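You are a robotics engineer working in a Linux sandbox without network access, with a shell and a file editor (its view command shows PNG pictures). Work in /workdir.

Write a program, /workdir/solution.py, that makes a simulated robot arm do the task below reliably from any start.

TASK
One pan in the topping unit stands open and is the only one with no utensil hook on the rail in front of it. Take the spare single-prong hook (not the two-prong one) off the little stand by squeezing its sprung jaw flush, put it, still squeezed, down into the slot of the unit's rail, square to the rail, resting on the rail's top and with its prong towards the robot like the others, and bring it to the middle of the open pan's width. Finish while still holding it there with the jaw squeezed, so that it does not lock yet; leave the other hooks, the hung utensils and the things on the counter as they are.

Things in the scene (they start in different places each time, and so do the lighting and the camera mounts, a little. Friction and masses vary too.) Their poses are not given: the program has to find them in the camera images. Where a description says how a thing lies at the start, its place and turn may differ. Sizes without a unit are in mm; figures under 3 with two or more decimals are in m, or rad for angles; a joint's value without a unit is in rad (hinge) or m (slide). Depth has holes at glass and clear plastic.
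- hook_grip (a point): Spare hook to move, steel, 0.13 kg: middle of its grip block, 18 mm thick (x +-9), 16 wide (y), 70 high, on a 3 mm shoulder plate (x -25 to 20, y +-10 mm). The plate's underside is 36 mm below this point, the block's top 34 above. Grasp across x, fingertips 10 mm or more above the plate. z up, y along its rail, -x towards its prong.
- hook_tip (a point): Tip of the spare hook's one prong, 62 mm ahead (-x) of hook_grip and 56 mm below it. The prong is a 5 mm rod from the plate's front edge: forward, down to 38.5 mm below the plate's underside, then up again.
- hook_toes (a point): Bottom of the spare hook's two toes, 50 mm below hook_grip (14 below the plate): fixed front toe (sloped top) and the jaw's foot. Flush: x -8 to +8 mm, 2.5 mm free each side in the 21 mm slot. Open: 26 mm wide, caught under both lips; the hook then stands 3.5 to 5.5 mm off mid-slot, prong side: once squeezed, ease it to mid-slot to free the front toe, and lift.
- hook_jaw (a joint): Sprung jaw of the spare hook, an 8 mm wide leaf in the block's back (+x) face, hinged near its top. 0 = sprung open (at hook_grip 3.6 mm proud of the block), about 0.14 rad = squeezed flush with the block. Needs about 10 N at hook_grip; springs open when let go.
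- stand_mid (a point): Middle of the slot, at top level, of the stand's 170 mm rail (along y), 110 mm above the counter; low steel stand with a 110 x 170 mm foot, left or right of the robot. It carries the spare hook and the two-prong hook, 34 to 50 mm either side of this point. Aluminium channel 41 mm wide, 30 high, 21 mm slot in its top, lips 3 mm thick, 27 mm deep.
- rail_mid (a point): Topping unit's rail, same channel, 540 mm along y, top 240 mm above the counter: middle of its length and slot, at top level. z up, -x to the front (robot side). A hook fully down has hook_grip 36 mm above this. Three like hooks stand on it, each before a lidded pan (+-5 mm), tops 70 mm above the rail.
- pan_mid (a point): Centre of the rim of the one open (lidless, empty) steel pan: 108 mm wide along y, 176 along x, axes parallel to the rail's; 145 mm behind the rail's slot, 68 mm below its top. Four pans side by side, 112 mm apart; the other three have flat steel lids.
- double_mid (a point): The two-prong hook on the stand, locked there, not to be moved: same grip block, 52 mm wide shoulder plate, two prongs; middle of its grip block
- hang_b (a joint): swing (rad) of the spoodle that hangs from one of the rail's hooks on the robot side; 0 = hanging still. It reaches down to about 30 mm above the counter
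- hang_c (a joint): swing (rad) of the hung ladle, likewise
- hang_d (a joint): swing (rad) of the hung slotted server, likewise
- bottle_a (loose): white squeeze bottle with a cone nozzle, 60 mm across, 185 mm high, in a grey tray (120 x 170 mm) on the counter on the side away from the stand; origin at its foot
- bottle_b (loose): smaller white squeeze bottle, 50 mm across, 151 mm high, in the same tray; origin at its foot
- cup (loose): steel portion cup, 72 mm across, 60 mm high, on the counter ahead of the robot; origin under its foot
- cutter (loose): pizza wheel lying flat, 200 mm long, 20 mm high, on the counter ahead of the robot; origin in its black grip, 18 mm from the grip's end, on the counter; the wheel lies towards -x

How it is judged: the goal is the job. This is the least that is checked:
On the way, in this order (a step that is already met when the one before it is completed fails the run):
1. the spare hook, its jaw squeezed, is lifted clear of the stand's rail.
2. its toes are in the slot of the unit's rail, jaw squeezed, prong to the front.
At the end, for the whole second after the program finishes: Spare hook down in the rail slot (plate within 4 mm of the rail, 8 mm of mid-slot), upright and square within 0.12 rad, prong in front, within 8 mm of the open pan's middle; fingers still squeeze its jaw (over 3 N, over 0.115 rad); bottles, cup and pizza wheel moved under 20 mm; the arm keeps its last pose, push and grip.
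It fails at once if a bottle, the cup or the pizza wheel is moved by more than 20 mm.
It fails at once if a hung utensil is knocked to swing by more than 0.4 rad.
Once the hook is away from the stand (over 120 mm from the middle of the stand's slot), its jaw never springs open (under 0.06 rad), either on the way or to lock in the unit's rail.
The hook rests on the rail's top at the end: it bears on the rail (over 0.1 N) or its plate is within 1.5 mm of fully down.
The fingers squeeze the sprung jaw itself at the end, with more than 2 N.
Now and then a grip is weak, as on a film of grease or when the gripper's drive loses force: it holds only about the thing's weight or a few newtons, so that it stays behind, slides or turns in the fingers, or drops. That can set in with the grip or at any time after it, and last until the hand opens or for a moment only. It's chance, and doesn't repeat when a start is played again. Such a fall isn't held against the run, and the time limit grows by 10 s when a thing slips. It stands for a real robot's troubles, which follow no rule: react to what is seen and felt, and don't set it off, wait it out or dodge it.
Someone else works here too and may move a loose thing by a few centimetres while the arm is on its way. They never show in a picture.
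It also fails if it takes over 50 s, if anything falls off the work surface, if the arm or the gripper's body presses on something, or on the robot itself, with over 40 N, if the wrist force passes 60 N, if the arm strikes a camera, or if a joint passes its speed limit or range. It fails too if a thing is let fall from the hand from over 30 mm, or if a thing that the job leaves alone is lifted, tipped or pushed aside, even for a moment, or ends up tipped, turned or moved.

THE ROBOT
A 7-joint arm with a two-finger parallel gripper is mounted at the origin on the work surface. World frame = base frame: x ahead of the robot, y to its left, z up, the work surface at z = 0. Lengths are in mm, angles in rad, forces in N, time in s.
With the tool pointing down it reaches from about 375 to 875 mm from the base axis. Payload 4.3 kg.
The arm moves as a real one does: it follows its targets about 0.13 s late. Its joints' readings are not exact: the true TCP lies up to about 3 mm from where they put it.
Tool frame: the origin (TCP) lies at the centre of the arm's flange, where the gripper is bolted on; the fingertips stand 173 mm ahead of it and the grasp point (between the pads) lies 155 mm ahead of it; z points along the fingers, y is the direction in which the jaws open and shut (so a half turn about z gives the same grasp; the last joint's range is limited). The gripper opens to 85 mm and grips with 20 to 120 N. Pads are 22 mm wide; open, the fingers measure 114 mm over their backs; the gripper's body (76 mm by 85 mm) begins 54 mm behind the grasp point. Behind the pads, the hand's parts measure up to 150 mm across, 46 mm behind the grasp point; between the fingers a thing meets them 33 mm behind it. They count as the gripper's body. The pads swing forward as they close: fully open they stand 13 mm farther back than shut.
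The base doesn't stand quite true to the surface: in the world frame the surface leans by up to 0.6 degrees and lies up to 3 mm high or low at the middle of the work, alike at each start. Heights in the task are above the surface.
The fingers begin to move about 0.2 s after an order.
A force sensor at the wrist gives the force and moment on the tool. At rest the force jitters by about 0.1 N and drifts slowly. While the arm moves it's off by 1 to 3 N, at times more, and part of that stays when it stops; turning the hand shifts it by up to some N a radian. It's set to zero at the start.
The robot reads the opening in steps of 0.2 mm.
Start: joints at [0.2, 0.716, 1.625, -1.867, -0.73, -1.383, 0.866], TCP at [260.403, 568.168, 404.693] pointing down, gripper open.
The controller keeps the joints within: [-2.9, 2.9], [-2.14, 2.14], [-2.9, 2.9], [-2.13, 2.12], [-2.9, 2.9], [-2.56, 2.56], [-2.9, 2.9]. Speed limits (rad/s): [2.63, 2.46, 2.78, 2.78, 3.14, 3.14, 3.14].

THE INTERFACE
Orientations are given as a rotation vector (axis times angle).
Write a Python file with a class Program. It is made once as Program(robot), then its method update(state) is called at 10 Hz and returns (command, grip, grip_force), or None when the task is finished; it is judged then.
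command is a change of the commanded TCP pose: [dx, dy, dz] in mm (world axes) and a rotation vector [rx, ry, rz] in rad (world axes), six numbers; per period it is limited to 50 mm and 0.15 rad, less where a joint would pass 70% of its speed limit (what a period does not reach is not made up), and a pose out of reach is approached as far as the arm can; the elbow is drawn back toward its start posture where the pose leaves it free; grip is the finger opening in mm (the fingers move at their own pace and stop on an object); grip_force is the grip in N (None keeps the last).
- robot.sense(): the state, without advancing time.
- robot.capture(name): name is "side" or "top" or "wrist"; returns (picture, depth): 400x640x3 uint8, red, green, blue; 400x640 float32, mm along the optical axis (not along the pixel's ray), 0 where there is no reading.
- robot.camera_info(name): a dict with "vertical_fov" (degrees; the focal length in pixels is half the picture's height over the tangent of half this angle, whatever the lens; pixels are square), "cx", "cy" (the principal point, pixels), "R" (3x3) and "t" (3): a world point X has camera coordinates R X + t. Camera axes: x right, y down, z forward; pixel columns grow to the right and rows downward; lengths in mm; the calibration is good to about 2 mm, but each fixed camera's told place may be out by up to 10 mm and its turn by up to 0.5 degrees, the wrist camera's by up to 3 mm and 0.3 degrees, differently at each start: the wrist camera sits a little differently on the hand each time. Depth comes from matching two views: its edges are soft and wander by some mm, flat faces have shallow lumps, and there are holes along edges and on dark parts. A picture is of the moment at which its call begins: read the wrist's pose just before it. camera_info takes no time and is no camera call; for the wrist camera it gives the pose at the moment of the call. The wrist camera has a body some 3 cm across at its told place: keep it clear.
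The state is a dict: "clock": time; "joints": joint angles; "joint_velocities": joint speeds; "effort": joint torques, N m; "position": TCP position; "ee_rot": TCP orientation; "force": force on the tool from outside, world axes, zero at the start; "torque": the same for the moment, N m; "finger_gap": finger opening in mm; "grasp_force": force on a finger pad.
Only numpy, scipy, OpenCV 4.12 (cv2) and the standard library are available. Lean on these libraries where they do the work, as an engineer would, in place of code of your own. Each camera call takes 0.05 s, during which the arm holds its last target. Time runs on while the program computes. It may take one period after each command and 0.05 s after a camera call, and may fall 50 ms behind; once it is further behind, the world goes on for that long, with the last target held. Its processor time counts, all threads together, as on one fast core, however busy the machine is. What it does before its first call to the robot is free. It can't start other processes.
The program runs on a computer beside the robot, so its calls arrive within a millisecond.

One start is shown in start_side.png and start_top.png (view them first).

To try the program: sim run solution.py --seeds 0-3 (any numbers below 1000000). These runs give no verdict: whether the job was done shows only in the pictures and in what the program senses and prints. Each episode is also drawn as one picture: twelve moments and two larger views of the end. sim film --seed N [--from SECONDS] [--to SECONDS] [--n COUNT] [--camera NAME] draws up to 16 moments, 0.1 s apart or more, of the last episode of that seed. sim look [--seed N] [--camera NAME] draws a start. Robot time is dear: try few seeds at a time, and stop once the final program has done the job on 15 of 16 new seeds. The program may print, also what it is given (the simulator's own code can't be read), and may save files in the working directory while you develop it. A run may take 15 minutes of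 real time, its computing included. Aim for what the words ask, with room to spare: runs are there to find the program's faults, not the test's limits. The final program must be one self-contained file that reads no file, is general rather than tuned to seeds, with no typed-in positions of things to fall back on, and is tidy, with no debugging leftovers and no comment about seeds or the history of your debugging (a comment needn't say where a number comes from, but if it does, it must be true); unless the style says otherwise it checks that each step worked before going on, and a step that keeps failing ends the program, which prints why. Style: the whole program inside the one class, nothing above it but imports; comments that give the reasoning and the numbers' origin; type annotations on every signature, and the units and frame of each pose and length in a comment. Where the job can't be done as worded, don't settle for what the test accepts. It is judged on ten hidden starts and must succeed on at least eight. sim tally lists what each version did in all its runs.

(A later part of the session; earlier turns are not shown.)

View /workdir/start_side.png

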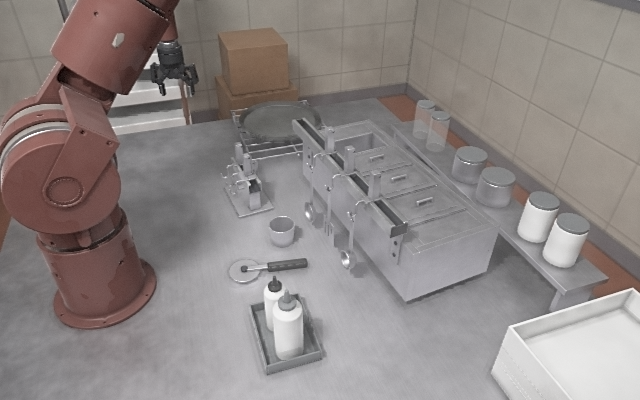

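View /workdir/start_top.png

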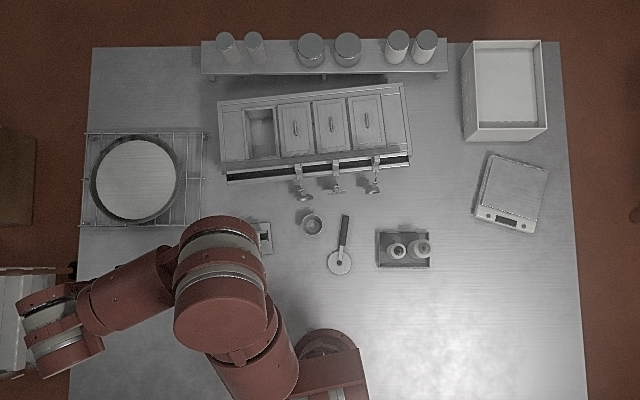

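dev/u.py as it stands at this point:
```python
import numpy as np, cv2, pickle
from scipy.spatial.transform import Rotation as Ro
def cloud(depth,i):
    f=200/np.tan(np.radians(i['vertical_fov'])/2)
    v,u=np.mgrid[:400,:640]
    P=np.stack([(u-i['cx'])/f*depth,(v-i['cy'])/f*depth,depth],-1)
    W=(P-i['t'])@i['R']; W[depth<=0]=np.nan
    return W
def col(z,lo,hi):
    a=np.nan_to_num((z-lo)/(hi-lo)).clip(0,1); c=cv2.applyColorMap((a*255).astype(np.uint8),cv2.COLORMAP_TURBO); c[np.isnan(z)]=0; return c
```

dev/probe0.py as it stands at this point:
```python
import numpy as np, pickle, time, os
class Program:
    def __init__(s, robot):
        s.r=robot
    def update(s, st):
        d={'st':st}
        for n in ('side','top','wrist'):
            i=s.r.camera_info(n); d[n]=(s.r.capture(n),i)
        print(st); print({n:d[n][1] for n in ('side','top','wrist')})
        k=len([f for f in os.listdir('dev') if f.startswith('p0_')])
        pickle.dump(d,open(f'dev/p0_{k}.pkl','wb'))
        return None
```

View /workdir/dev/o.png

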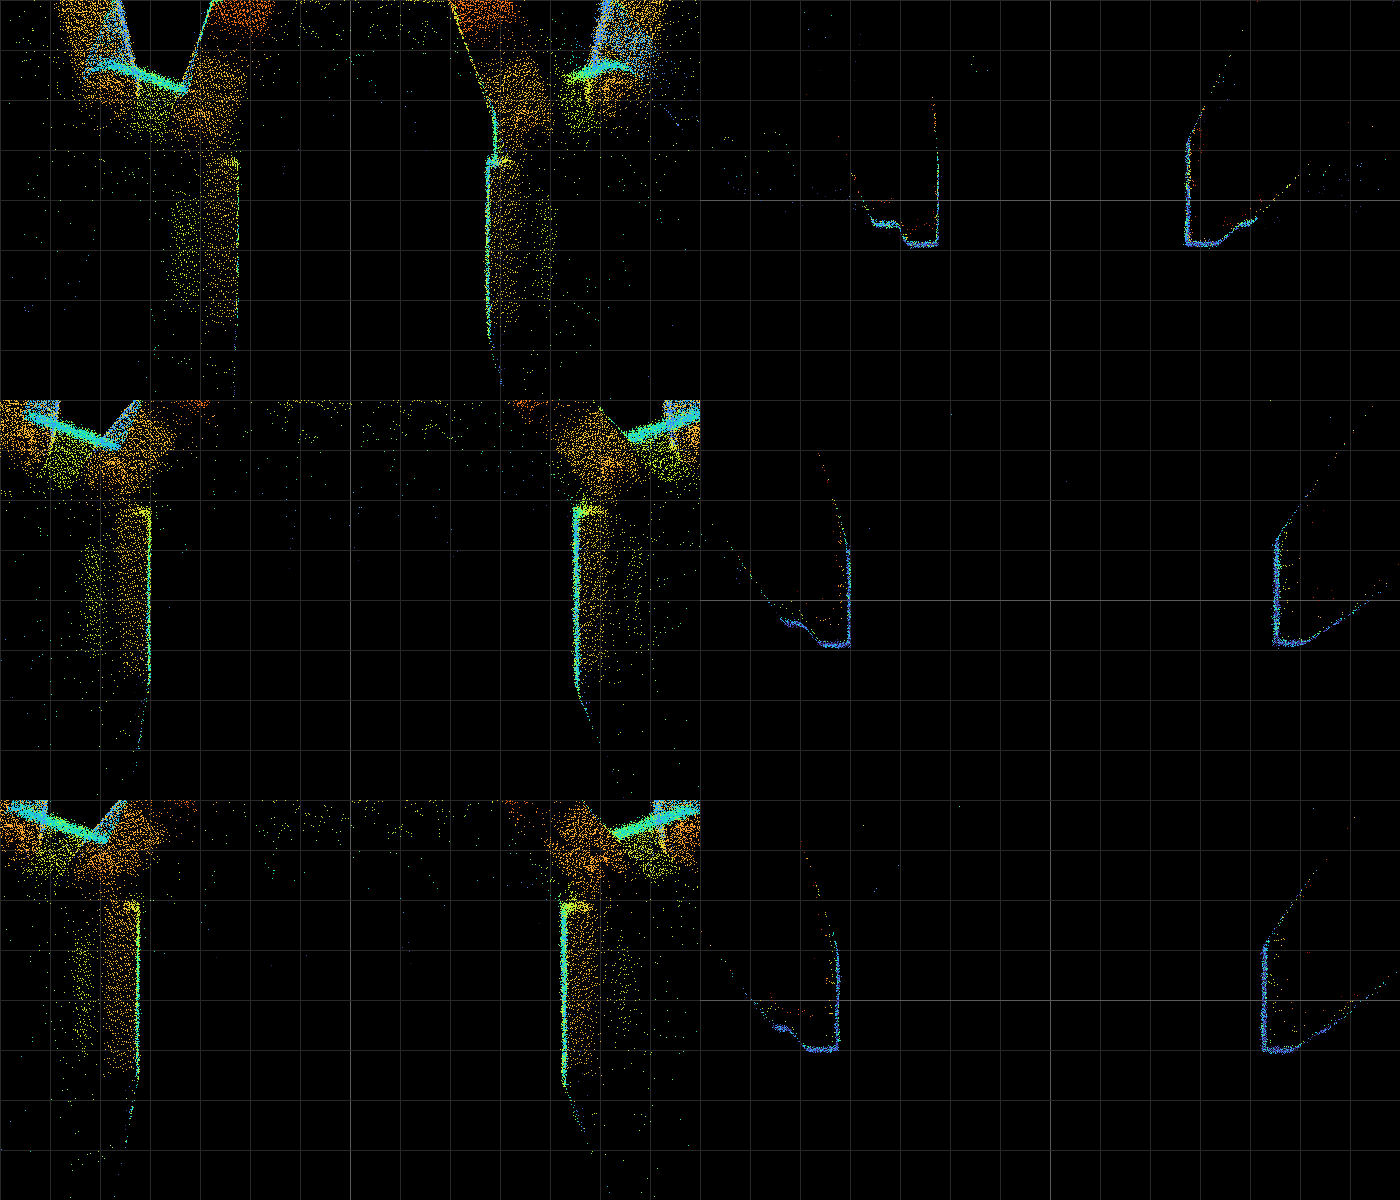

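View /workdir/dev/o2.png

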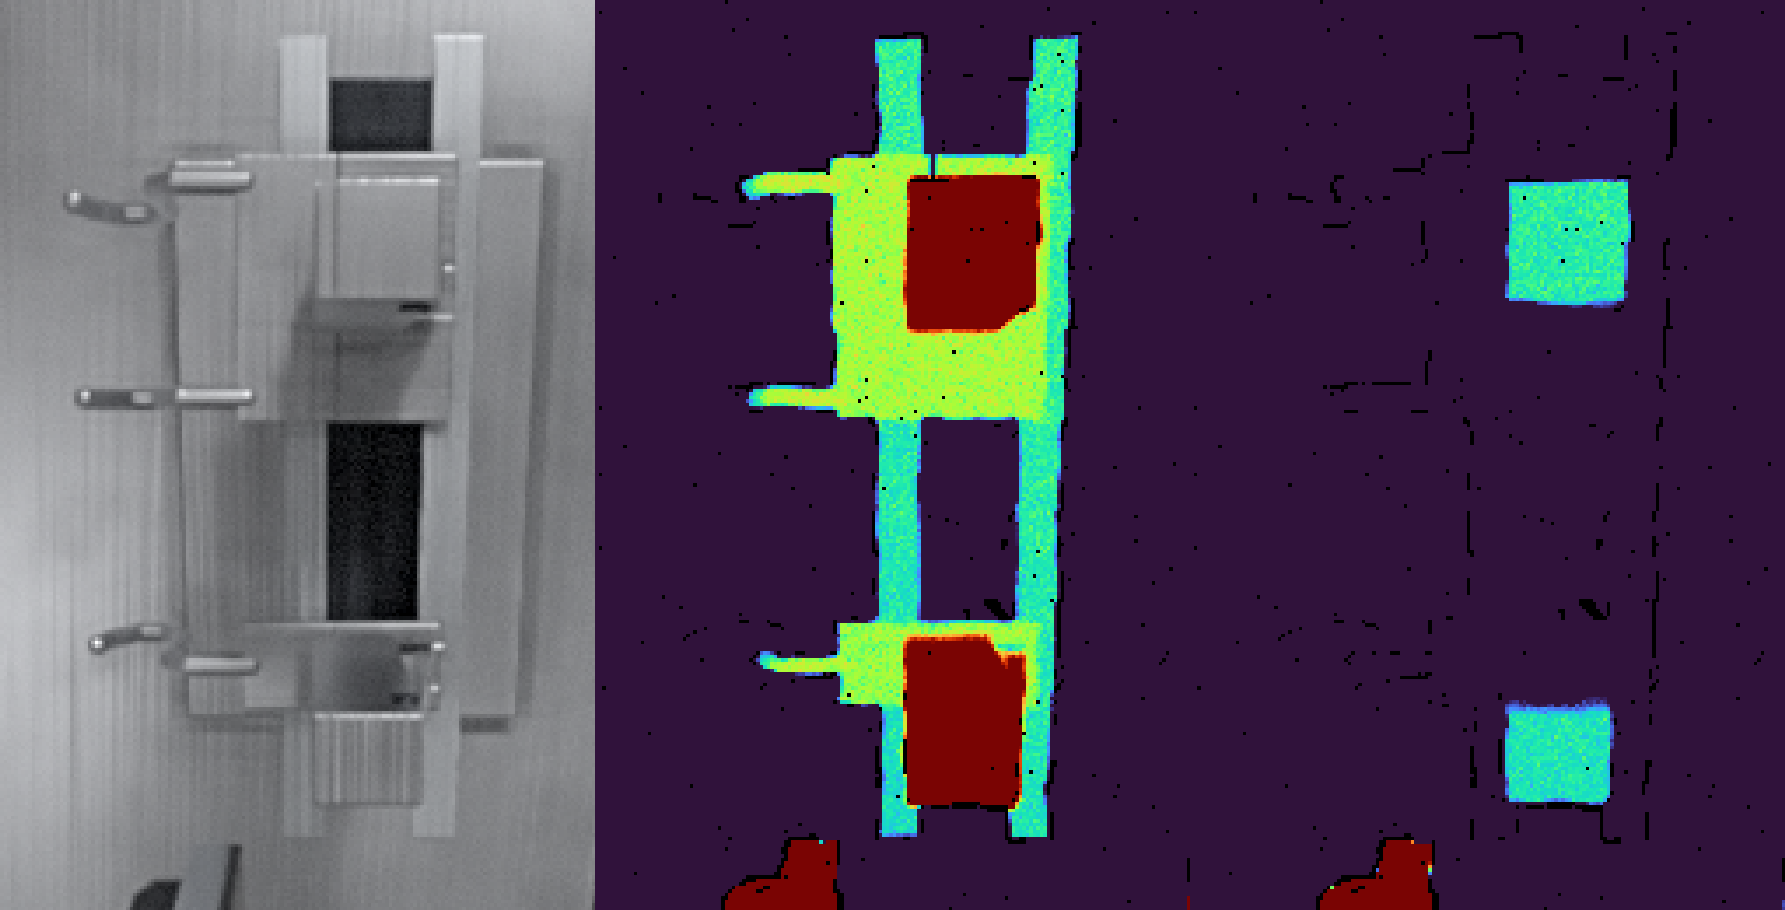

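```bash
cd /workdir; cat > dev/probe2.py <<'E'
import numpy as np, pickle, os
from scipy.spatial.transform import Rotation as Ro
np.set_printoptions(precision=2,suppress=True,linewidth=200)
def down(yaw): return Ro.from_euler('z',yaw)*Ro.from_matrix([[0,1,0],[1,0,0],[0,0,-1]])
class Program:
    def __init__(s, robot):
        s.r=robot; s.g=s.run(); s.gap=85; s.F=40; s.log=[]
    def update(s, st):
        s.st=st
        c=next(s.g,None)
        s.log.append((st,c))
        return None if c is None else (c,s.gap,s.F)
    def move(s,p,R,v=400,w=8):
        p=np.array(p,float)
        d=np.r_[p-s.st['position'],(R*Ro.from_rotvec(s.st['ee_rot']).inv()).as_rotvec()]
        n=int(np.ceil(max(np.linalg.norm(d[:3])/v*15,np.linalg.norm(d[3:])/0.06,2)))
        u=np.diff(0.5-0.5*np.cos(np.pi*np.arange(n+1)/n))
        for a in u: yield d*a
        for j in range(w):
            yield np.zeros(6)
            print('   ',j,p-s.st['position'],s.st['force'],s.st['joints'])
        print(s.st['clock'],'err',p-s.st['position'],(R*Ro.from_rotvec(s.st['ee_rot']).inv()).as_rotvec()*1000)
    def run(s):
        s.gap=50
        yield from s.move([590,-100,570],down(0),w=15)
        yield from s.move([450,100,480],down(0.2))
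        yield from s.move([450,100,385],down(0.2),v=150)
        yield from s.move([450,100,310],down(0.2),v=80,w=15)
        yield from s.move([400,100,310],down(0.2),v=80,w=15)
        yield from s.move([400,100,570],down(0.2),v=200)
        pickle.dump(s.log,open('dev/p2.pkl','wb'))
E
sim run dev/probe2.py --seeds 1
sed -i "s/k=len.*/k=int(abs(d['side'][1]['t'][0])*1000)/; s/print(st); print.*/pass/; s/        pickle.dump/        print(k); pickle.dump/" dev/probe0.py; sim run dev/probe0.py --seeds 3-12 | grep -v peaks | grep -v printed
```

```text
seed 1: ran (18.3 s)
  peaks (forces smoothed over 0.04 s; joint_speed as a share of its limit): {'wrist_N': 3.8, 'joint_speed': 0.64}
  printed:
        0 [ 2.18 -1.86  0.49] [ 0.53  1.2  -0.11] [-1.24  0.76  2.1  -1.69 -0.67 -1.84 -0.76]
        1 [ 1.1  -0.03 -0.4 ] [ 1.05  1.25 -0.09] [-1.24  0.75  2.09 -1.68 -0.67 -1.83 -0.78]
        2 [ 0.51 -0.65 -0.66] [ 1.9   1.78 -0.43] [-1.24  0.74  2.08 -1.68 -0.66 -1.82 -0.78]
        3 [ 0.69 -0.99 -0.56] [ 0.92  1.4  -0.05] [-1.24  0.73  2.07 -1.68 -0.65 -1.81 -0.79]
        4 [ 0.37 -0.54 -0.51] [1.31 1.42 0.36] [-1.24  0.72  2.06 -1.68 -0.65 -1.8  -0.8 ]
        5 [ 0.14 -0.18 -0.41] [ 1.24  1.77 -0.11] [-1.24  0.72  2.05 -1.68 -0.64 -1.79 -0.81]
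        6 [ 0.13 -0.1  -0.32] [ 1.39  1.68 -0.4 ] [-1.25  0.71  2.04 -1.68 -0.63 -1.79 -0.81]
        7 [ 0.12 -0.14 -0.33] [ 1.33  1.53 -0.2 ] [-1.25  0.7   2.03 -1.68 -0.63 -1.78 -0.82]
        8 [ 0.1  -0.19 -0.38] [ 1.52  1.71 -0.1 ] [-1.25  0.69  2.03 -1.68 -0.62 -1.77 -0.82]
        9 [ 0.08 -0.19 -0.41] [ 1.1   1.82 -0.06] [-1.25  0.68  2.02 -1.67 -0.62 -1.76 -0.83]
        10 [ 0.06 -0.16 -0.4 ] [ 1.31  1.87 -0.17] [-1.25  0.68  2.01 -1.67 -0.61 -1.76 -0.84]
        11 [ 0.06 -0.14 -0.38] [ 1.09  1.73 -0.38] [-1.25  0.67  2.01 -1.67 -0.61 -1.75 -0.84]
        12 [ 0.06 -0.13 -0.37] [ 1.25  1.67 -0.16] [-1.25  0.66  2.   -1.67 -0.6  -1.74 -0.85]
        13 [ 0.05 -0.14 -0.39] [ 1.05  1.82 -0.11] [-1.25  0.66  1.99 -1.67 -0.6  -1.74 -0.85]
        14 [ 0.06 -0.14 -0.38] [ 1.2   1.65 -0.11] [-1.25  0.65  1.99 -1.67 -0.6  -1.73 -0.86]
    4.4 err [ 0.06 -0.14 -0.38] [-0.72  0.25 -0.07]
        0 [-0.94  1.78 -0.57] [ 1.01  2.06 -0.33] [-1.55  0.18  2.41 -2.13 -0.14 -1.17 -0.83]
        1 [-0.57  0.58  1.58] [ 1.43  3.13 -0.47] [-1.58  0.15  2.44 -2.13 -0.13 -1.16 -0.84]
        2 [-1.07  3.19 -0.35] [ 1.35  1.88 -0.6 ] [-1.57  0.17  2.43 -2.13 -0.13 -1.16 -0.85]
        3 [-1.04  4.98 -2.2 ] [ 1.88  1.99 -0.1 ] [-1.57  0.19  2.43 -2.13 -0.13 -1.16 -0.85]
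        4 [-0.71  4.33 -2.49] [ 1.36  2.42 -0.06] [-1.57  0.2   2.43 -2.13 -0.13 -1.15 -0.85]
        5 [-0.64  3.25 -1.86] [0.8  1.5  0.27] [-1.57  0.19  2.43 -2.13 -0.13 -1.15 -0.85]
        6 [-0.39  1.53 -1.18] [1.49 2.53 0.28] [-1.57  0.18  2.43 -2.13 -0.13 -1.15 -0.85]
        7 [-0.16  0.34 -0.87] [1.37 2.72 0.13] [-1.57  0.18  2.43 -2.13 -0.13 -1.15 -0.85]
    6.2 err [-0.16  0.34 -0.87] [ 0.92  0.17 -1.29]
        0 [-12.02  -3.86  -5.15] [ 1.48  1.87 -0.68] [-2.11 -0.19  2.9  -2.13  0.07 -0.85 -1.03]
        1 [-12.33  -3.51  -4.92] [1.67 2.01 0.11] [-2.11 -0.19  2.9  -2.13  0.07 -0.85 -1.03]
        2 [-12.54  -2.86  -5.01] [1.47 2.29 0.5 ] [-2.12 -0.19  2.9  -2.13  0.07 -0.85 -1.03]
        3 [-12.67  -2.35  -5.2 ] [1.61 2.41 0.02] [-2.12 -0.19  2.9  -2.13  0.07 -0.85 -1.03]
        4 [-12.75  -2.04  -5.29] [1.72 2.08 0.09] [-2.12 -0.18  2.9  -2.13  0.07 -0.85 -1.03]
        5 [-12.79  -1.89  -5.3 ] [1.5  2.26 0.53] [-2.12 -0.18  2.9  -2.13  0.07 -0.85 -1.03]
        6 [-12.81  -1.82  -5.29] [1.68 2.29 0.05] [-2.12 -0.18  2.9  -2.13  0.07 -0.85 -1.03]
        7 [-12.81  -1.81  -5.29] [1.69 2.43 0.26] [-2.12 -0.18  2.9  -2.13  0.07 -0.85 -1.03]
    8.0 err [-12.81  -1.81  -5.29] [ -0.86 -11.66   1.5 ]
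        0 [-30.32  -5.96  -8.18] [1.88 2.31 0.2 ] [-2.17 -0.38  2.9  -2.13  0.17 -0.68 -1.16]
        1 [-30.42  -6.06  -8.13] [1.47 2.23 0.33] [-2.17 -0.38  2.9  -2.13  0.17 -0.67 -1.16]
        2 [-30.42  -6.09  -8.13] [1.55 2.21 0.17] [-2.17 -0.38  2.9  -2.13  0.17 -0.67 -1.16]
        3 [-30.43  -6.1   -8.13] [1.6  2.38 0.03] [-2.17 -0.38  2.9  -2.13  0.17 -0.67 -1.16]
        4 [-30.43  -6.1   -8.13] [ 1.38  2.43 -0.14] [-2.17 -0.38  2.9  -2.13  0.17 -0.67 -1.16]
        5 [-30.43  -6.11  -8.13] [1.69 2.15 0.23] [-2.17 -0.38  2.9  -2.13  0.17 -0.67 -1.16]
        6 [-30.44  -6.11  -8.13] [1.49 2.34 0.12] [-2.17 -0.38  2.9  -2.13  0.17 -0.67 -1.16]
        7 [-30.43  -6.11  -8.12] [1.65 2.55 0.07] [-2.17 -0.38  2.9  -2.13  0.17 -0.67 -1.16]
        8 [-30.43  -6.11  -8.13] [1.43 2.26 0.14] [-2.17 -0.38  2.9  -2.13  0.17 -0.67 -1.16]
        9 [-30.44  -6.11  -8.12] [1.69 2.16 0.12] [-2.17 -0.38  2.9  -2.13  0.17 -0.67 -1.16]
        10 [-30.44  -6.11  -8.13] [1.62 2.3  0.22] [-2.17 -0.38  2.9  -2.13  0.17 -0.67 -1.16]
        11 [-30.43  -6.11  -8.12] [1.45 2.24 0.09] [-2.17 -0.38  2.9  -2.13  0.17 -0.67 -1.16]
        12 [-30.44  -6.1   -8.12] [1.65 2.26 0.2 ] [-2.17 -0.38  2.9  -2.13  0.17 -0.67 -1.16]
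        13 [-30.43  -6.1   -8.13] [1.55 2.09 0.02] [-2.17 -0.38  2.9  -2.13  0.17 -0.67 -1.16]
        14 [-30.45  -6.07  -8.13] [1.52 2.24 0.31] [-2.17 -0.38  2.9  -2.13  0.17 -0.67 -1.16]
    11.1 err [-30.45  -6.07  -8.13] [ -0.02 -28.34   0.16]
        0 [-68.38 -13.53 -12.51] [ 1.95  2.38 -0.07] [-2.15 -0.37  2.9  -2.13  0.2  -0.72 -1.16]
        1 [-68.35 -13.53 -12.51] [ 2.02  2.52 -0.12] [-2.15 -0.37  2.9  -2.13  0.2  -0.72 -1.16]
        2 [-68.34 -13.54 -12.51] [ 1.92  2.18 -0.17] [-2.15 -0.37  2.9  -2.13  0.2  -0.72 -1.16]
        3 [-68.34 -13.54 -12.51] [ 1.96  2.19 -0.19] [-2.15 -0.37  2.9  -2.13  0.2  -0.72 -1.16]
        4 [-68.34 -13.53 -12.51] [ 1.77  2.12 -0.12] [-2.15 -0.37  2.9  -2.13  0.2  -0.72 -1.16]
        5 [-68.34 -13.54 -12.51] [ 1.69  2.49 -0.01] [-2.15 -0.37  2.9  -2.13  0.2  -0.72 -1.16]
        6 [-68.34 -13.53 -12.52] [ 1.83  2.31 -0.09] [-2.15 -0.37  2.9  -2.13  0.2  -0.72 -1.16]
        7 [-68.34 -13.54 -12.51] [ 1.76  2.27 -0.18] [-2.15 -0.37  2.9  -2.13  0.2  -0.72 -1.16]
        8 [-68.34 -13.54 -12.51] [ 1.91  2.41 -0.05] [-2.15 -0.37  2.9  -2.13  0.2  -0.72 -1.16]
        9 [-68.34 -13.52 -12.51] [ 1.79  2.37 -0.31] [-2.15 -0.37  2.9  -2.13  0.2  -0.72 -1.16]
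        10 [-68.33 -13.53 -12.51] [ 1.87  2.49 -0.03] [-2.15 -0.37  2.9  -2.13  0.2  -0.72 -1.16]
        11 [-68.33 -13.52 -12.52] [ 1.87  2.51 -0.2 ] [-2.15 -0.37  2.9  -2.13  0.2  -0.72 -1.16]
        12 [-68.34 -13.52 -12.52] [ 2.01  2.41 -0.15] [-2.15 -0.37  2.9  -2.13  0.2  -0.72 -1.16]
        13 [-68.33 -13.53 -12.51] [ 1.59  2.54 -0.14] [-2.15 -0.37  2.9  -2.13  0.2  -0.72 -1.16]
        14 [-68.34 -13.53 -12.51] [ 1.95  2.47 -0.26] [-2.15 -0.37  2.9  -2.13  0.2  -0.72 -1.16]
    14.2 err [-68.34 -13.53 -12.51] [  1.01 -65.47   0.62]
        0 [-1.01 -0.14  1.22] [1.73 3.   0.2 ] [-1.88  0.25  2.89 -1.99 -0.06 -1.4  -0.74]
        1 [-1.24 -0.06  0.63] [ 1.72  2.09 -0.18] [-1.88  0.25  2.89 -1.99 -0.06 -1.4  -0.74]
        2 [-1.25  0.06  0.64] [ 1.57  2.12 -0.16] [-1.88  0.25  2.89 -1.99 -0.06 -1.4  -0.74]
        3 [-1.26  0.1   0.6 ] [ 1.53  2.23 -0.34] [-1.88  0.25  2.89 -1.99 -0.06 -1.4  -0.74]
        4 [-1.47 -0.08  0.17] [ 1.37  2.34 -0.06] [-1.88  0.25  2.89 -1.98 -0.06 -1.4  -0.74]
        5 [-1.65 -0.24 -0.19] [ 1.53  2.22 -0.12] [-1.88  0.25  2.89 -1.98 -0.06 -1.4  -0.74]
        6 [-1.68 -0.26 -0.26] [ 1.69  2.27 -0.05] [-1.88  0.25  2.89 -1.98 -0.06 -1.4  -0.74]
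        7 [-1.68 -0.25 -0.26] [1.56 2.35 0.12] [-1.88  0.25  2.89 -1.98 -0.06 -1.4  -0.74]
    17.0 err [-1.68 -0.25 -0.26] [ 0.57 -2.79 -0.28]
seed 1 drawn, picture: /workdir/pics/film_6_1.png
1 run
seed 3: ran (1.45 s)
    492689
seed 4: ran (1.45 s)
    500242
seed 5: ran (1.45 s)
    474595
seed 6: ran (1.45 s)
    492867
seed 7: ran (1.45 s)
    473959
seed 8: ran (1.45 s)
    517619
seed 9: ran (1.45 s)
    485011
seed 10: ran (1.45 s)
    516557
seed 11: ran (1.45 s)
    508536
seed 12: ran (1.45 s)
    485475
10 run
```

```bash
cd /workdir/dev; cat > kin.py <<'E'
from u import *
from scipy.optimize import least_squares
np.set_printoptions(precision=3,suppress=True,linewidth=200)
L=[s for s,c in pickle.load(open('p2.pkl','rb'))]+[s[2] for s in pickle.load(open('p1.pkl','rb'))]
Q=np.array([s['joints'] for s in L]); P=np.array([s['position'] for s in L]); R=Ro.from_rotvec([s['ee_rot'] for s in L])
import itertools
best=[]
for sg in itertools.product((1,-1),repeat=7):
  for ax in ('y','x'):
    r=Ro.identity(len(Q))
    for k in range(7): r=r*Ro.from_euler('z' if k%2==0 else ax,Q[:,k]*sg[k])
    for b in range(4):
        e=(Ro.from_euler('z',b*np.pi/2)*r).inv()*R; best.append(((e*e.mean().inv()).magnitude().max(),sg,ax,b,e.mean().as_rotvec()))
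best.sort(key=lambda x:x[0])
for b in best[:6]: print(b)
_,sg,ax,b,_=best[0]
r=Ro.from_euler('z',np.full(len(Q),b*np.pi/2)); A=[r.as_matrix()]
for k in range(7): r=r*Ro.from_euler('z' if k%2==0 else ax,Q[:,k]*sg[k]); A.append(r.as_matrix())
cols=[(0,2),(1,0),(1,1),(2,0),(2,2),(3,0),(3,1),(4,0),(4,2),(5,0),(5,1),(6,0),(6,2),(7,0),(7,1)]
M=np.stack([A[k][:,:,j].ravel() for k,j in cols],1)
x=np.linalg.lstsq(M,P.ravel(),rcond=None)[0]; print(dict(zip(cols,x.round(1))),abs(M@x-P.ravel()).max())
E
python3 kin.py
```

```text
(np.float64(1.111899309288947e-15), (1, 1, 1, -1, 1, -1, 1), 'y', 0, array([-0.   ,  0.   ,  3.142]))
(np.float64(1.5028777847786078e-15), (1, -1, 1, 1, 1, 1, 1), 'y', 2, array([-0.,  0., -0.]))
(np.float64(3.6903293678707495e-15), (1, -1, 1, 1, 1, 1, 1), 'x', 3, array([ 0.   ,  0.   , -1.571]))
(np.float64(3.805137761962172e-15), (1, 1, 1, -1, 1, -1, 1), 'x', 1, array([-0.   , -0.   ,  1.571]))
(np.float64(0.06968339476064545), (1, 1, 1, -1, 1, -1, 1), 'y', 3, array([0.03 , 0.006, 1.571]))
(np.float64(0.06968339476064554), (1, 1, 1, -1, 1, -1, 1), 'y', 1, array([ 0.03 ,  0.006, -1.571]))
{(0, 2): np.float64(364.7), (1, 0): np.float64(0.0), (1, 1): np.float64(110.5), (2, 0): np.float64(-0.0), (2, 2): np.float64(492.1), (3, 0): np.float64(0.0), (3, 1): np.float64(-90.0), (4, 0): np.float64(0.0), (4, 2): np.float64(391.3), (5, 0): np.float64(-0.0), (5, 1): np.float64(-69.2), (6, 0): np.float64(-0.0), (6, 2): np.float64(199.5), (7, 0): np.float64(0.0), (7, 1): np.float64(-0.0)} 5.684341886080801e-13
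```

```bash
cd /workdir/dev; cat > arm.py <<'E'
from u import *
np.set_printoptions(precision=2,suppress=True,linewidth=200)
SG=np.array([1,1,1,-1,1,-1,1]); OFF=np.array([[0,0,364.7],[0,110.5,0],[0,0,492.1],[0,-90,0],[0,0,391.3],[0,-69.2,0],[0,0,199.5]])
Q0=np.array([0.2,0.716,1.625,-1.867,-0.73,-1.383,0.866]); LIM=np.array([2.9,2.14,2.9,2.13,2.9,2.56,2.9])
def fk(q):
    R=np.eye(3); p=np.zeros(3); ax=[]; o=[]
    for k in range(7):
        p=p+R@OFF[k]; c,s=np.cos(q[k]*SG[k]),np.sin(q[k]*SG[k])
        ax.append(R[:,2 if k%2==0 else 1]*SG[k]); o.append(p)
        R=R@(np.array([[c,-s,0],[s,c,0],[0,0,1]]) if k%2==0 else np.array([[c,0,s],[0,1,0],[-s,0,c]]))
    ax=np.array(ax); J=np.vstack([np.cross(ax,p-np.array(o)).T/1000,ax.T])
    return p,R@np.diag([-1,-1,1]),J
def down(yaw): return (Ro.from_euler('z',yaw)*Ro.from_matrix([[0,1,0],[1,0,0],[0,0,-1]])).as_matrix()
def step(q,p,R,k=0.02,it=4):
    for i in range(it):
        a,B,J=fk(q); e=np.r_[(p-a)/1000,Ro.from_matrix(R@B.T).as_rotvec()]
        free=np.ones(7,bool)
        for _ in range(3):
            Jf=J*free; Ji=Jf.T@np.linalg.inv(Jf@Jf.T+1e-4*np.eye(6))
            dq=Ji@e+(np.eye(7)-np.linalg.pinv(Jf)@Jf)@((Q0-q)*free)*k/it
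            bad=(abs(q+dq)>LIM)&free&(abs(q)>=LIM-1e-6)
            if not bad.any(): break
            free&=~bad
        q=np.clip(q+dq.clip(-.05,.05),-LIM,LIM)
    return q
if __name__=='__main__':
    L=pickle.load(open('p2.pkl','rb'))
    for k in (0.02,0.03,0.05):
        q=Q0.copy(); print(k)
        for n,(st,c) in enumerate(L[:-1]):
            p,R,_=fk(q); q=step(q,p+c[:3],Ro.from_rotvec(c[3:]).as_matrix()@R,k)
            if n in (30,42,60,78,108): print(n,q,L[n+2][0]['joints'])
    # self-motion curves
    for tgt in ([450,100,310],[390,270,310],[390,-270,310],[390,-270,480]):
        q=Q0.copy(); p0=fk(q)[0]; far=np.array(tgt)*[1.3,1.3,1]
        for u in np.linspace(0,1,40): q=step(q,p0+(far-p0)*u,down(-0.43*(1-u)))
        from scipy.optimize import least_squares
        out=[]
        for j3 in np.r_[np.arange(1.6,-0.1,-0.4),np.arange(0,3,0.3)]:
            def f(x):
                qq=x.copy(); a,B,_=fk(qq); return np.r_[(a-tgt)/1000,Ro.from_matrix(down(0)@B.T).as_rotvec(),x[2]-j3]
            q=least_squares(f,q).x; out.append(q)
        print(tgt); print(np.array(out[5:]))
E
python3 arm.py
cat > b.py <<'E'
from u import *
import glob
ims=[]
for f in sorted(glob.glob('p0_*.pkl'))[:15]:
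    d=pickle.load(open(f,'rb')); H=np.full((120,251),-50.)
    for n in ('side','top'):
        (im,dp),i=d[n]; ok=cv2.dilate(dp,np.ones((3,3)))-dp<25; dp=dp*ok; W=cloud(dp,i).reshape(-1,3); W=W[np.isfinite(W[:,0])]
        P=W[(W[:,0]>222)&(W[:,0]<700)&(abs(W[:,1])<500)&(W[:,2]<330)]
        np.maximum.at(H,(((700-P[:,0])/4).astype(int),((500-P[:,1])/4).astype(int)),P[:,2])
    H[H==-50]=np.nan; ims.append(cv2.resize(col(H,0,320),None,fx=2.5,fy=2.5,interpolation=0))
while len(ims)%3: ims.append(ims[0]*0)
cv2.imwrite('o.png',np.vstack([np.hstack(ims[k:k+3]) for k in range(0,len(ims),3)]))
E
python3 b.py
```

View /workdir/dev/o.png

```text
0.02
30 [-1.14  1.01  2.31 -1.68 -0.82 -2.11 -0.59] [-1.24  0.74  2.08 -1.68 -0.66 -1.82 -0.78]
42 [-1.15  1.    2.3  -1.68 -0.81 -2.1  -0.6 ] [-1.25  0.65  1.99 -1.67 -0.6  -1.73 -0.86]
60 [-0.68  1.39  2.8  -2.13 -0.56 -2.24  0.18] [-1.57  0.18  2.43 -2.13 -0.13 -1.15 -0.85]
78 [-0.49  1.68  2.9  -2.13 -0.65 -2.56  0.29] [-2.12 -0.18  2.9  -2.13  0.07 -0.85 -1.03]
108 [-0.49  1.7   2.9  -2.13 -0.67 -2.56  0.27] [-2.17 -0.38  2.9  -2.13  0.17 -0.67 -1.16]
0.03
30 [-1.14  1.02  2.32 -1.68 -0.82 -2.12 -0.59] [-1.24  0.74  2.08 -1.68 -0.66 -1.82 -0.78]
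42 [-1.15  1.    2.3  -1.68 -0.81 -2.1  -0.6 ] [-1.25  0.65  1.99 -1.67 -0.6  -1.73 -0.86]
60 [-0.68  1.39  2.8  -2.13 -0.56 -2.24  0.18] [-1.57  0.18  2.43 -2.13 -0.13 -1.15 -0.85]
78 [-0.49  1.68  2.9  -2.13 -0.65 -2.56  0.29] [-2.12 -0.18  2.9  -2.13  0.07 -0.85 -1.03]
108 [-0.49  1.71  2.9  -2.13 -0.67 -2.56  0.27] [-2.17 -0.38  2.9  -2.13  0.17 -0.67 -1.16]
0.05
30 [-1.13  1.03  2.33 -1.68 -0.82 -2.13 -0.58] [-1.24  0.74  2.08 -1.68 -0.66 -1.82 -0.78]
42 [-1.15  1.    2.3  -1.68 -0.81 -2.09 -0.6 ] [-1.25  0.65  1.99 -1.67 -0.6  -1.73 -0.86]
60 [-0.68  1.39  2.8  -2.13 -0.56 -2.24  0.18] [-1.57  0.18  2.43 -2.13 -0.13 -1.15 -0.85]
78 [-0.49  1.68  2.9  -2.13 -0.65 -2.56  0.29] [-2.12 -0.18  2.9  -2.13  0.07 -0.85 -1.03]
108 [-0.49  1.71  2.9  -2.13 -0.67 -2.56  0.27] [-2.17 -0.38  2.9  -2.13  0.17 -0.67 -1.16]
[450, 100, 310]
[[ 0.32  0.44  0.   -2.01  0.   -0.69 -1.25]
 [ 0.09  0.37  0.3  -2.11 -0.17 -0.68 -1.07]
 [-0.15  0.33  0.6  -2.2  -0.3  -0.68 -0.91]
 [-0.38  0.32  0.9  -2.28 -0.39 -0.7  -0.77]
 [-0.6   0.33  1.2  -2.35 -0.48 -0.73 -0.62]
 [-0.79  0.4   1.5  -2.4  -0.57 -0.8  -0.45]
 [-0.94  0.58  1.8  -2.44 -0.7  -0.98 -0.23]
 [-0.97  0.99  2.1  -2.45 -0.82 -1.41  0.01]
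 [-0.87  1.47  2.4  -2.44 -0.82 -1.98  0.2 ]
 [-0.7   1.82  2.7  -2.4  -0.71 -2.46  0.39]]
[390, 270, 310]
[[ 0.71  0.46  0.   -1.98 -0.   -0.71 -0.86]
 [ 0.47  0.39  0.3  -2.08 -0.18 -0.7  -0.68]
 [ 0.24  0.35  0.6  -2.17 -0.31 -0.7  -0.52]
 [ 0.01  0.34  0.9  -2.25 -0.41 -0.72 -0.38]
 [-0.21  0.36  1.2  -2.32 -0.51 -0.75 -0.22]
 [-0.4   0.44  1.5  -2.37 -0.61 -0.84 -0.04]
 [-0.54  0.64  1.8  -2.41 -0.74 -1.05  0.17]
 [-0.56  1.05  2.1  -2.42 -0.85 -1.49  0.4 ]
 [-0.46  1.52  2.4  -2.4  -0.86 -2.04  0.58]
 [-0.29  1.84  2.7  -2.36 -0.76 -2.51  0.75]]
[390, -270, 310]
[[-0.5   0.46  0.   -1.98 -0.   -0.71 -2.07]
 [-0.74  0.39  0.3  -2.08 -0.18 -0.7  -1.89]
 [-0.97  0.35  0.6  -2.17 -0.31 -0.7  -1.74]
 [-1.2   0.34  0.9  -2.25 -0.41 -0.72 -1.59]
 [-1.42  0.36  1.2  -2.32 -0.51 -0.75 -1.43]
 [-1.61  0.44  1.5  -2.37 -0.61 -0.84 -1.25]
 [-1.75  0.64  1.8  -2.41 -0.74 -1.05 -1.04]
 [-1.77  1.05  2.1  -2.42 -0.85 -1.49 -0.81]
 [-1.67  1.52  2.4  -2.4  -0.86 -2.04 -0.63]
 [-1.5   1.84  2.7  -2.36 -0.76 -2.51 -0.46]]
[390, -270, 480]
[[-0.5   0.24  0.   -1.76  0.   -1.14 -2.07]
 [-0.75  0.17  0.3  -1.84 -0.06 -1.13 -2.01]
 [-1.01  0.12  0.6  -1.92 -0.07 -1.13 -1.96]
 [-1.27  0.07  0.9  -1.98 -0.06 -1.12 -1.92]
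 [-1.54  0.02  1.2  -2.03 -0.02 -1.11 -1.9 ]
 [-1.81 -0.04  1.5  -2.05  0.05 -1.09 -1.91]
 [-2.17 -0.24  1.8  -2.03  0.26 -1.07 -2.07]
 [-2.17  0.13  2.1  -2.09 -0.12 -1.13 -1.58]
 [-1.88  0.88  2.4  -2.16 -0.55 -1.69 -0.92]
 [-1.59  1.37  2.7  -2.12 -0.58 -2.28 -0.52]]
```

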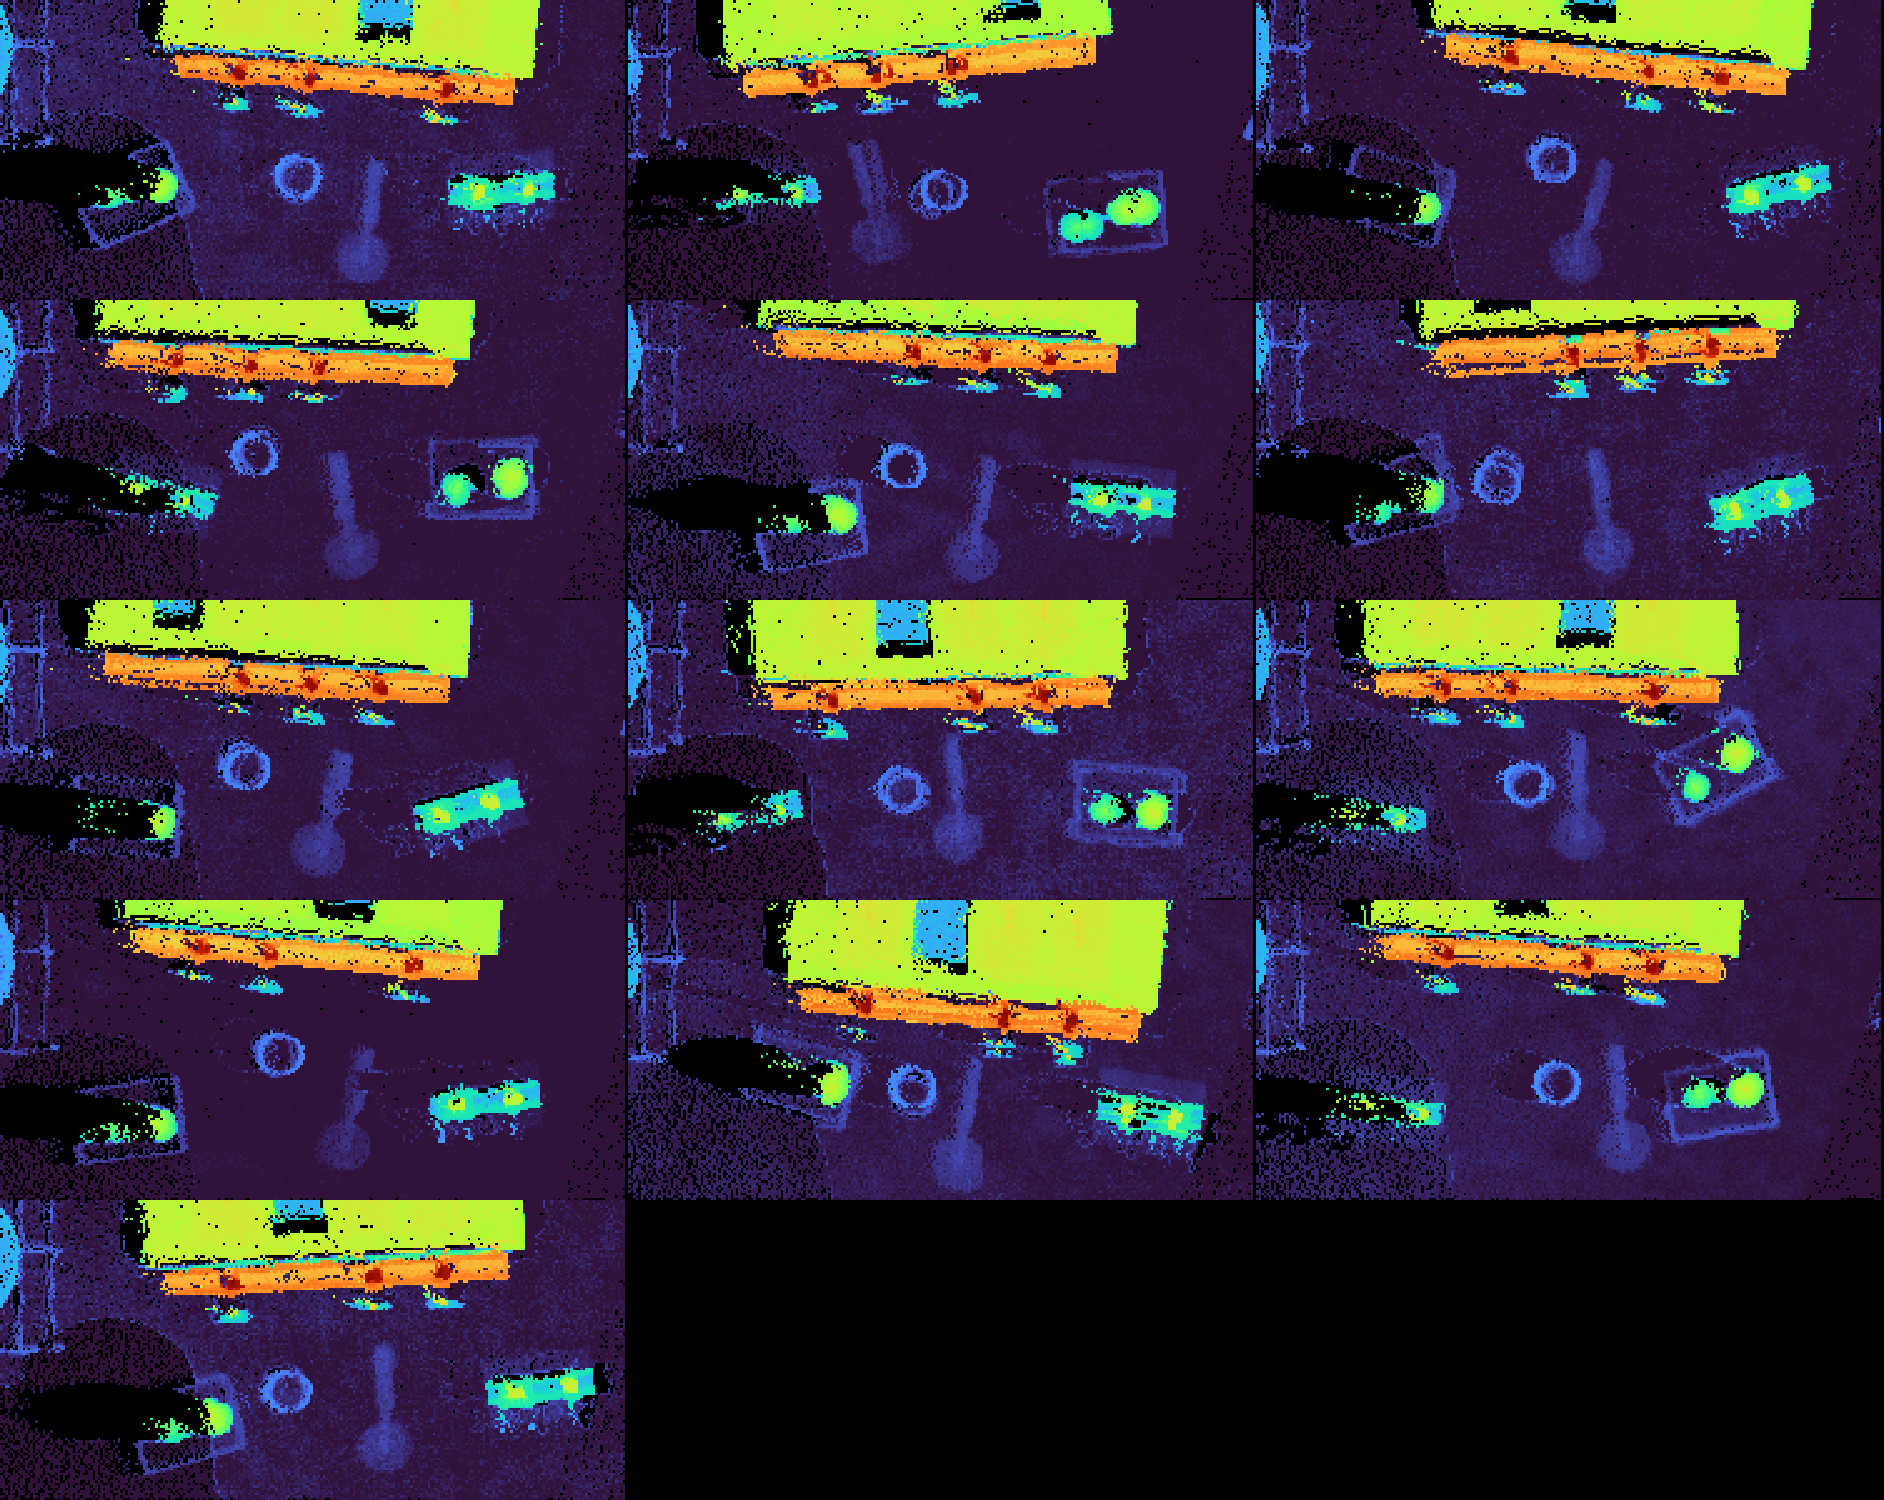

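```bash
cd /workdir/dev; sed -i 's/((Q0-q)\*free)\*k/((Q0-q)*free*W)*k/; s/^def fk/W=np.ones(7)\ndef fk/' arm.py; cat > c.py <<'E'
import arm
from arm import *
L=pickle.load(open('p2.pkl','rb'))
for W in ([1,1,1,1,1,1,0],[0,1,1,1,1,1,0],[0,0,1,0,0,0,0],[1,1,1,1,0,0,0],[0,1,1,1,0,0,0],[0,0,1,0,1,0,0],[1,0,1,0,1,0,0]):
  arm.W[:]=W
  for k in (0.03,0.05,0.1,0.2):
    q=Q0.copy(); E=[]
    for n,(st,c) in enumerate(L[:80]):
        p,R,_=fk(q); q=step(q,p+c[:3],Ro.from_rotvec(c[3:]).as_matrix()@R,k)
        if n in (10,20,30,42,50,60,78): E.append(abs(q-L[n+2][0]['joints']).max())
    print(W,k,np.array(E))
for n in range(0,80,3): print(n,L[n][0]['position'],L[n][0]['joints'])
# lag
P=np.array([s['position'] for s,c in L[:45]]); C=P[0]+np.cumsum([c[:3] for s,c in L[:45]],0)
A=np.stack([np.vstack([np.tile(P[0],(k,1)),C[:len(C)-k]]).ravel() for k in range(1,5)],1); w=np.linalg.lstsq(A,P.ravel(),rcond=None)[0]; print(w,abs(A@w-P.ravel()).max())
E
python3 c.py
```

```text
[1, 1, 1, 1, 1, 1, 0] 0.03 [0.03 0.17 0.19 0.2  0.27 0.26 1.89]
[1, 1, 1, 1, 1, 1, 0] 0.05 [0.03 0.16 0.14 0.13 0.19 0.15 0.19]
[1, 1, 1, 1, 1, 1, 0] 0.1 [0.03 0.16 0.07 0.02 0.1  0.03 0.04]
[1, 1, 1, 1, 1, 1, 0] 0.2 [0.03 0.13 0.04 0.15 0.05 0.01 0.01]
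[0, 1, 1, 1, 1, 1, 0] 0.03 [0.03 0.13 0.12 0.11 0.14 0.07 0.12]
[0, 1, 1, 1, 1, 1, 0] 0.05 [0.03 0.11 0.05 0.02 0.05 0.01 0.01]
[0, 1, 1, 1, 1, 1, 0] 0.1 [0.03 0.06 0.06 0.09 0.08 0.01 0.01]
[0, 1, 1, 1, 1, 1, 0] 0.2 [0.03 0.05 0.17 0.15 0.1  0.01 0.01]
[0, 0, 1, 0, 0, 0, 0] 0.03 [0.03 0.13 0.18 0.22 0.28 0.28 1.9 ]
[0, 0, 1, 0, 0, 0, 0] 0.05 [0.04 0.1  0.13 0.15 0.18 0.13 0.18]
[0, 0, 1, 0, 0, 0, 0] 0.1 [0.06 0.04 0.03 0.01 0.05 0.01 0.01]
[0, 0, 1, 0, 0, 0, 0] 0.2 [0.11 0.08 0.14 0.23 0.35 0.02 0.01]
[1, 1, 1, 1, 0, 0, 0] 0.03 [0.03 0.17 0.25 0.31 0.41 1.16 1.86]
[1, 1, 1, 1, 0, 0, 0] 0.05 [0.03 0.17 0.24 0.29 0.39 1.14 1.85]
[1, 1, 1, 1, 0, 0, 0] 0.1 [0.05 0.18 0.23 0.25 0.35 1.09 1.83]
[1, 1, 1, 1, 0, 0, 0] 0.2 [0.07 0.2  0.2  0.19 0.31 0.28 1.92]
[0, 1, 1, 1, 0, 0, 0] 0.03 [0.03 0.13 0.16 0.19 0.25 0.23 1.82]
[0, 1, 1, 1, 0, 0, 0] 0.05 [0.03 0.11 0.11 0.12 0.15 0.09 0.14]
[0, 1, 1, 1, 0, 0, 0] 0.1 [0.04 0.07 0.02 0.   0.02 0.01 0.01]
[0, 1, 1, 1, 0, 0, 0] 0.2 [0.06 0.03 0.1  0.11 0.13 0.02 0.01]
[0, 0, 1, 0, 1, 0, 0] 0.03 [0.03 0.14 0.19 0.23 0.3  0.28 1.91]
[0, 0, 1, 0, 1, 0, 0] 0.05 [0.03 0.13 0.15 0.16 0.21 0.17 0.21]
[0, 0, 1, 0, 1, 0, 0] 0.1 [0.04 0.09 0.07 0.04 0.06 0.01 0.01]
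[0, 0, 1, 0, 1, 0, 0] 0.2 [0.06 0.03 0.06 0.1  0.14 0.02 0.01]
[1, 0, 1, 0, 1, 0, 0] 0.03 [0.03 0.18 0.28 0.36 0.48 1.21 1.88]
[1, 0, 1, 0, 1, 0, 0] 0.05 [0.04 0.19 0.29 0.38 0.49 1.23 1.87]
[1, 0, 1, 0, 1, 0, 0] 0.1 [0.05 0.21 0.32 0.4  0.53 1.26 1.88]
[1, 0, 1, 0, 1, 0, 0] 0.2 [0.08 0.26 0.37 0.43 0.57 1.28 1.85]
0 [260.46 568.04 404.3 ] [ 0.2   0.72  1.62 -1.87 -0.73 -1.38  0.87]
3 [263.63 563.3  406.1 ] [ 0.18  0.71  1.63 -1.87 -0.72 -1.38  0.86]
6 [281.62 524.87 415.74] [ 0.06  0.66  1.7  -1.94 -0.68 -1.36  0.8 ]
9 [314.88 457.56 432.66] [-0.17  0.6   1.85 -2.03 -0.59 -1.34  0.67]
12 [359.39 368.25 455.2 ] [-0.49  0.56  2.06 -2.11 -0.5  -1.35  0.48]
15 [410.96 262.06 480.28] [-0.82  0.56  2.23 -2.12 -0.45 -1.41  0.23]
18 [461.59 154.22 504.41] [-1.03  0.67  2.31 -2.08 -0.47 -1.56 -0.01]
21 [509.8   57.73 531.03] [-1.16  0.74  2.29 -1.97 -0.54 -1.69 -0.27]
24 [550.06 -22.21 551.39] [-1.22  0.77  2.22 -1.84 -0.61 -1.79 -0.51]
27 [576.96 -75.1  564.93] [-1.23  0.78  2.15 -1.74 -0.66 -1.83 -0.68]
30 [587.82 -98.14 569.51] [-1.24  0.76  2.1  -1.69 -0.67 -1.84 -0.76]
33 [589.31 -99.01 570.56] [-1.24  0.73  2.07 -1.68 -0.65 -1.81 -0.79]
36 [589.87 -99.9  570.32] [-1.25  0.71  2.04 -1.68 -0.63 -1.79 -0.81]
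39 [589.92 -99.81 570.41] [-1.25  0.68  2.02 -1.67 -0.62 -1.76 -0.83]
42 [589.94 -99.87 570.37] [-1.25  0.66  2.   -1.67 -0.6  -1.74 -0.85]
45 [589.9  -99.67 570.46] [-1.26  0.65  1.98 -1.67 -0.59 -1.73 -0.86]
48 [567.84 -66.95 555.48] [-1.29  0.61  2.03 -1.77 -0.53 -1.64 -0.82]
51 [506.08  21.3  516.53] [-1.33  0.54  2.21 -2.01 -0.43 -1.48 -0.7 ]
54 [455.78  90.26 487.22] [-1.46  0.3   2.35 -2.13 -0.2  -1.22 -0.79]
57 [451.07  96.81 480.35] [-1.57  0.17  2.43 -2.13 -0.13 -1.16 -0.85]
60 [450.64  96.75 481.86] [-1.57  0.19  2.43 -2.13 -0.13 -1.15 -0.85]
63 [450.02 100.16 480.73] [-1.57  0.18  2.43 -2.13 -0.13 -1.15 -0.85]
66 [449.75 101.36 465.59] [-1.74  0.07  2.56 -2.13 -0.04 -1.06 -0.93]
69 [451.07 102.23 421.95] [-2.07 -0.09  2.89 -2.13  0.03 -0.93 -0.98]
72 [461.24 102.55 393.24] [-2.11 -0.18  2.9  -2.13  0.07 -0.86 -1.02]
75 [462.54 102.86 390.01] [-2.12 -0.19  2.9  -2.13  0.07 -0.85 -1.03]
78 [462.79 101.89 390.3 ] [-2.12 -0.18  2.9  -2.13  0.07 -0.85 -1.03]
[-0.09  1.41 -0.87  0.55] 3.070139859909773
```

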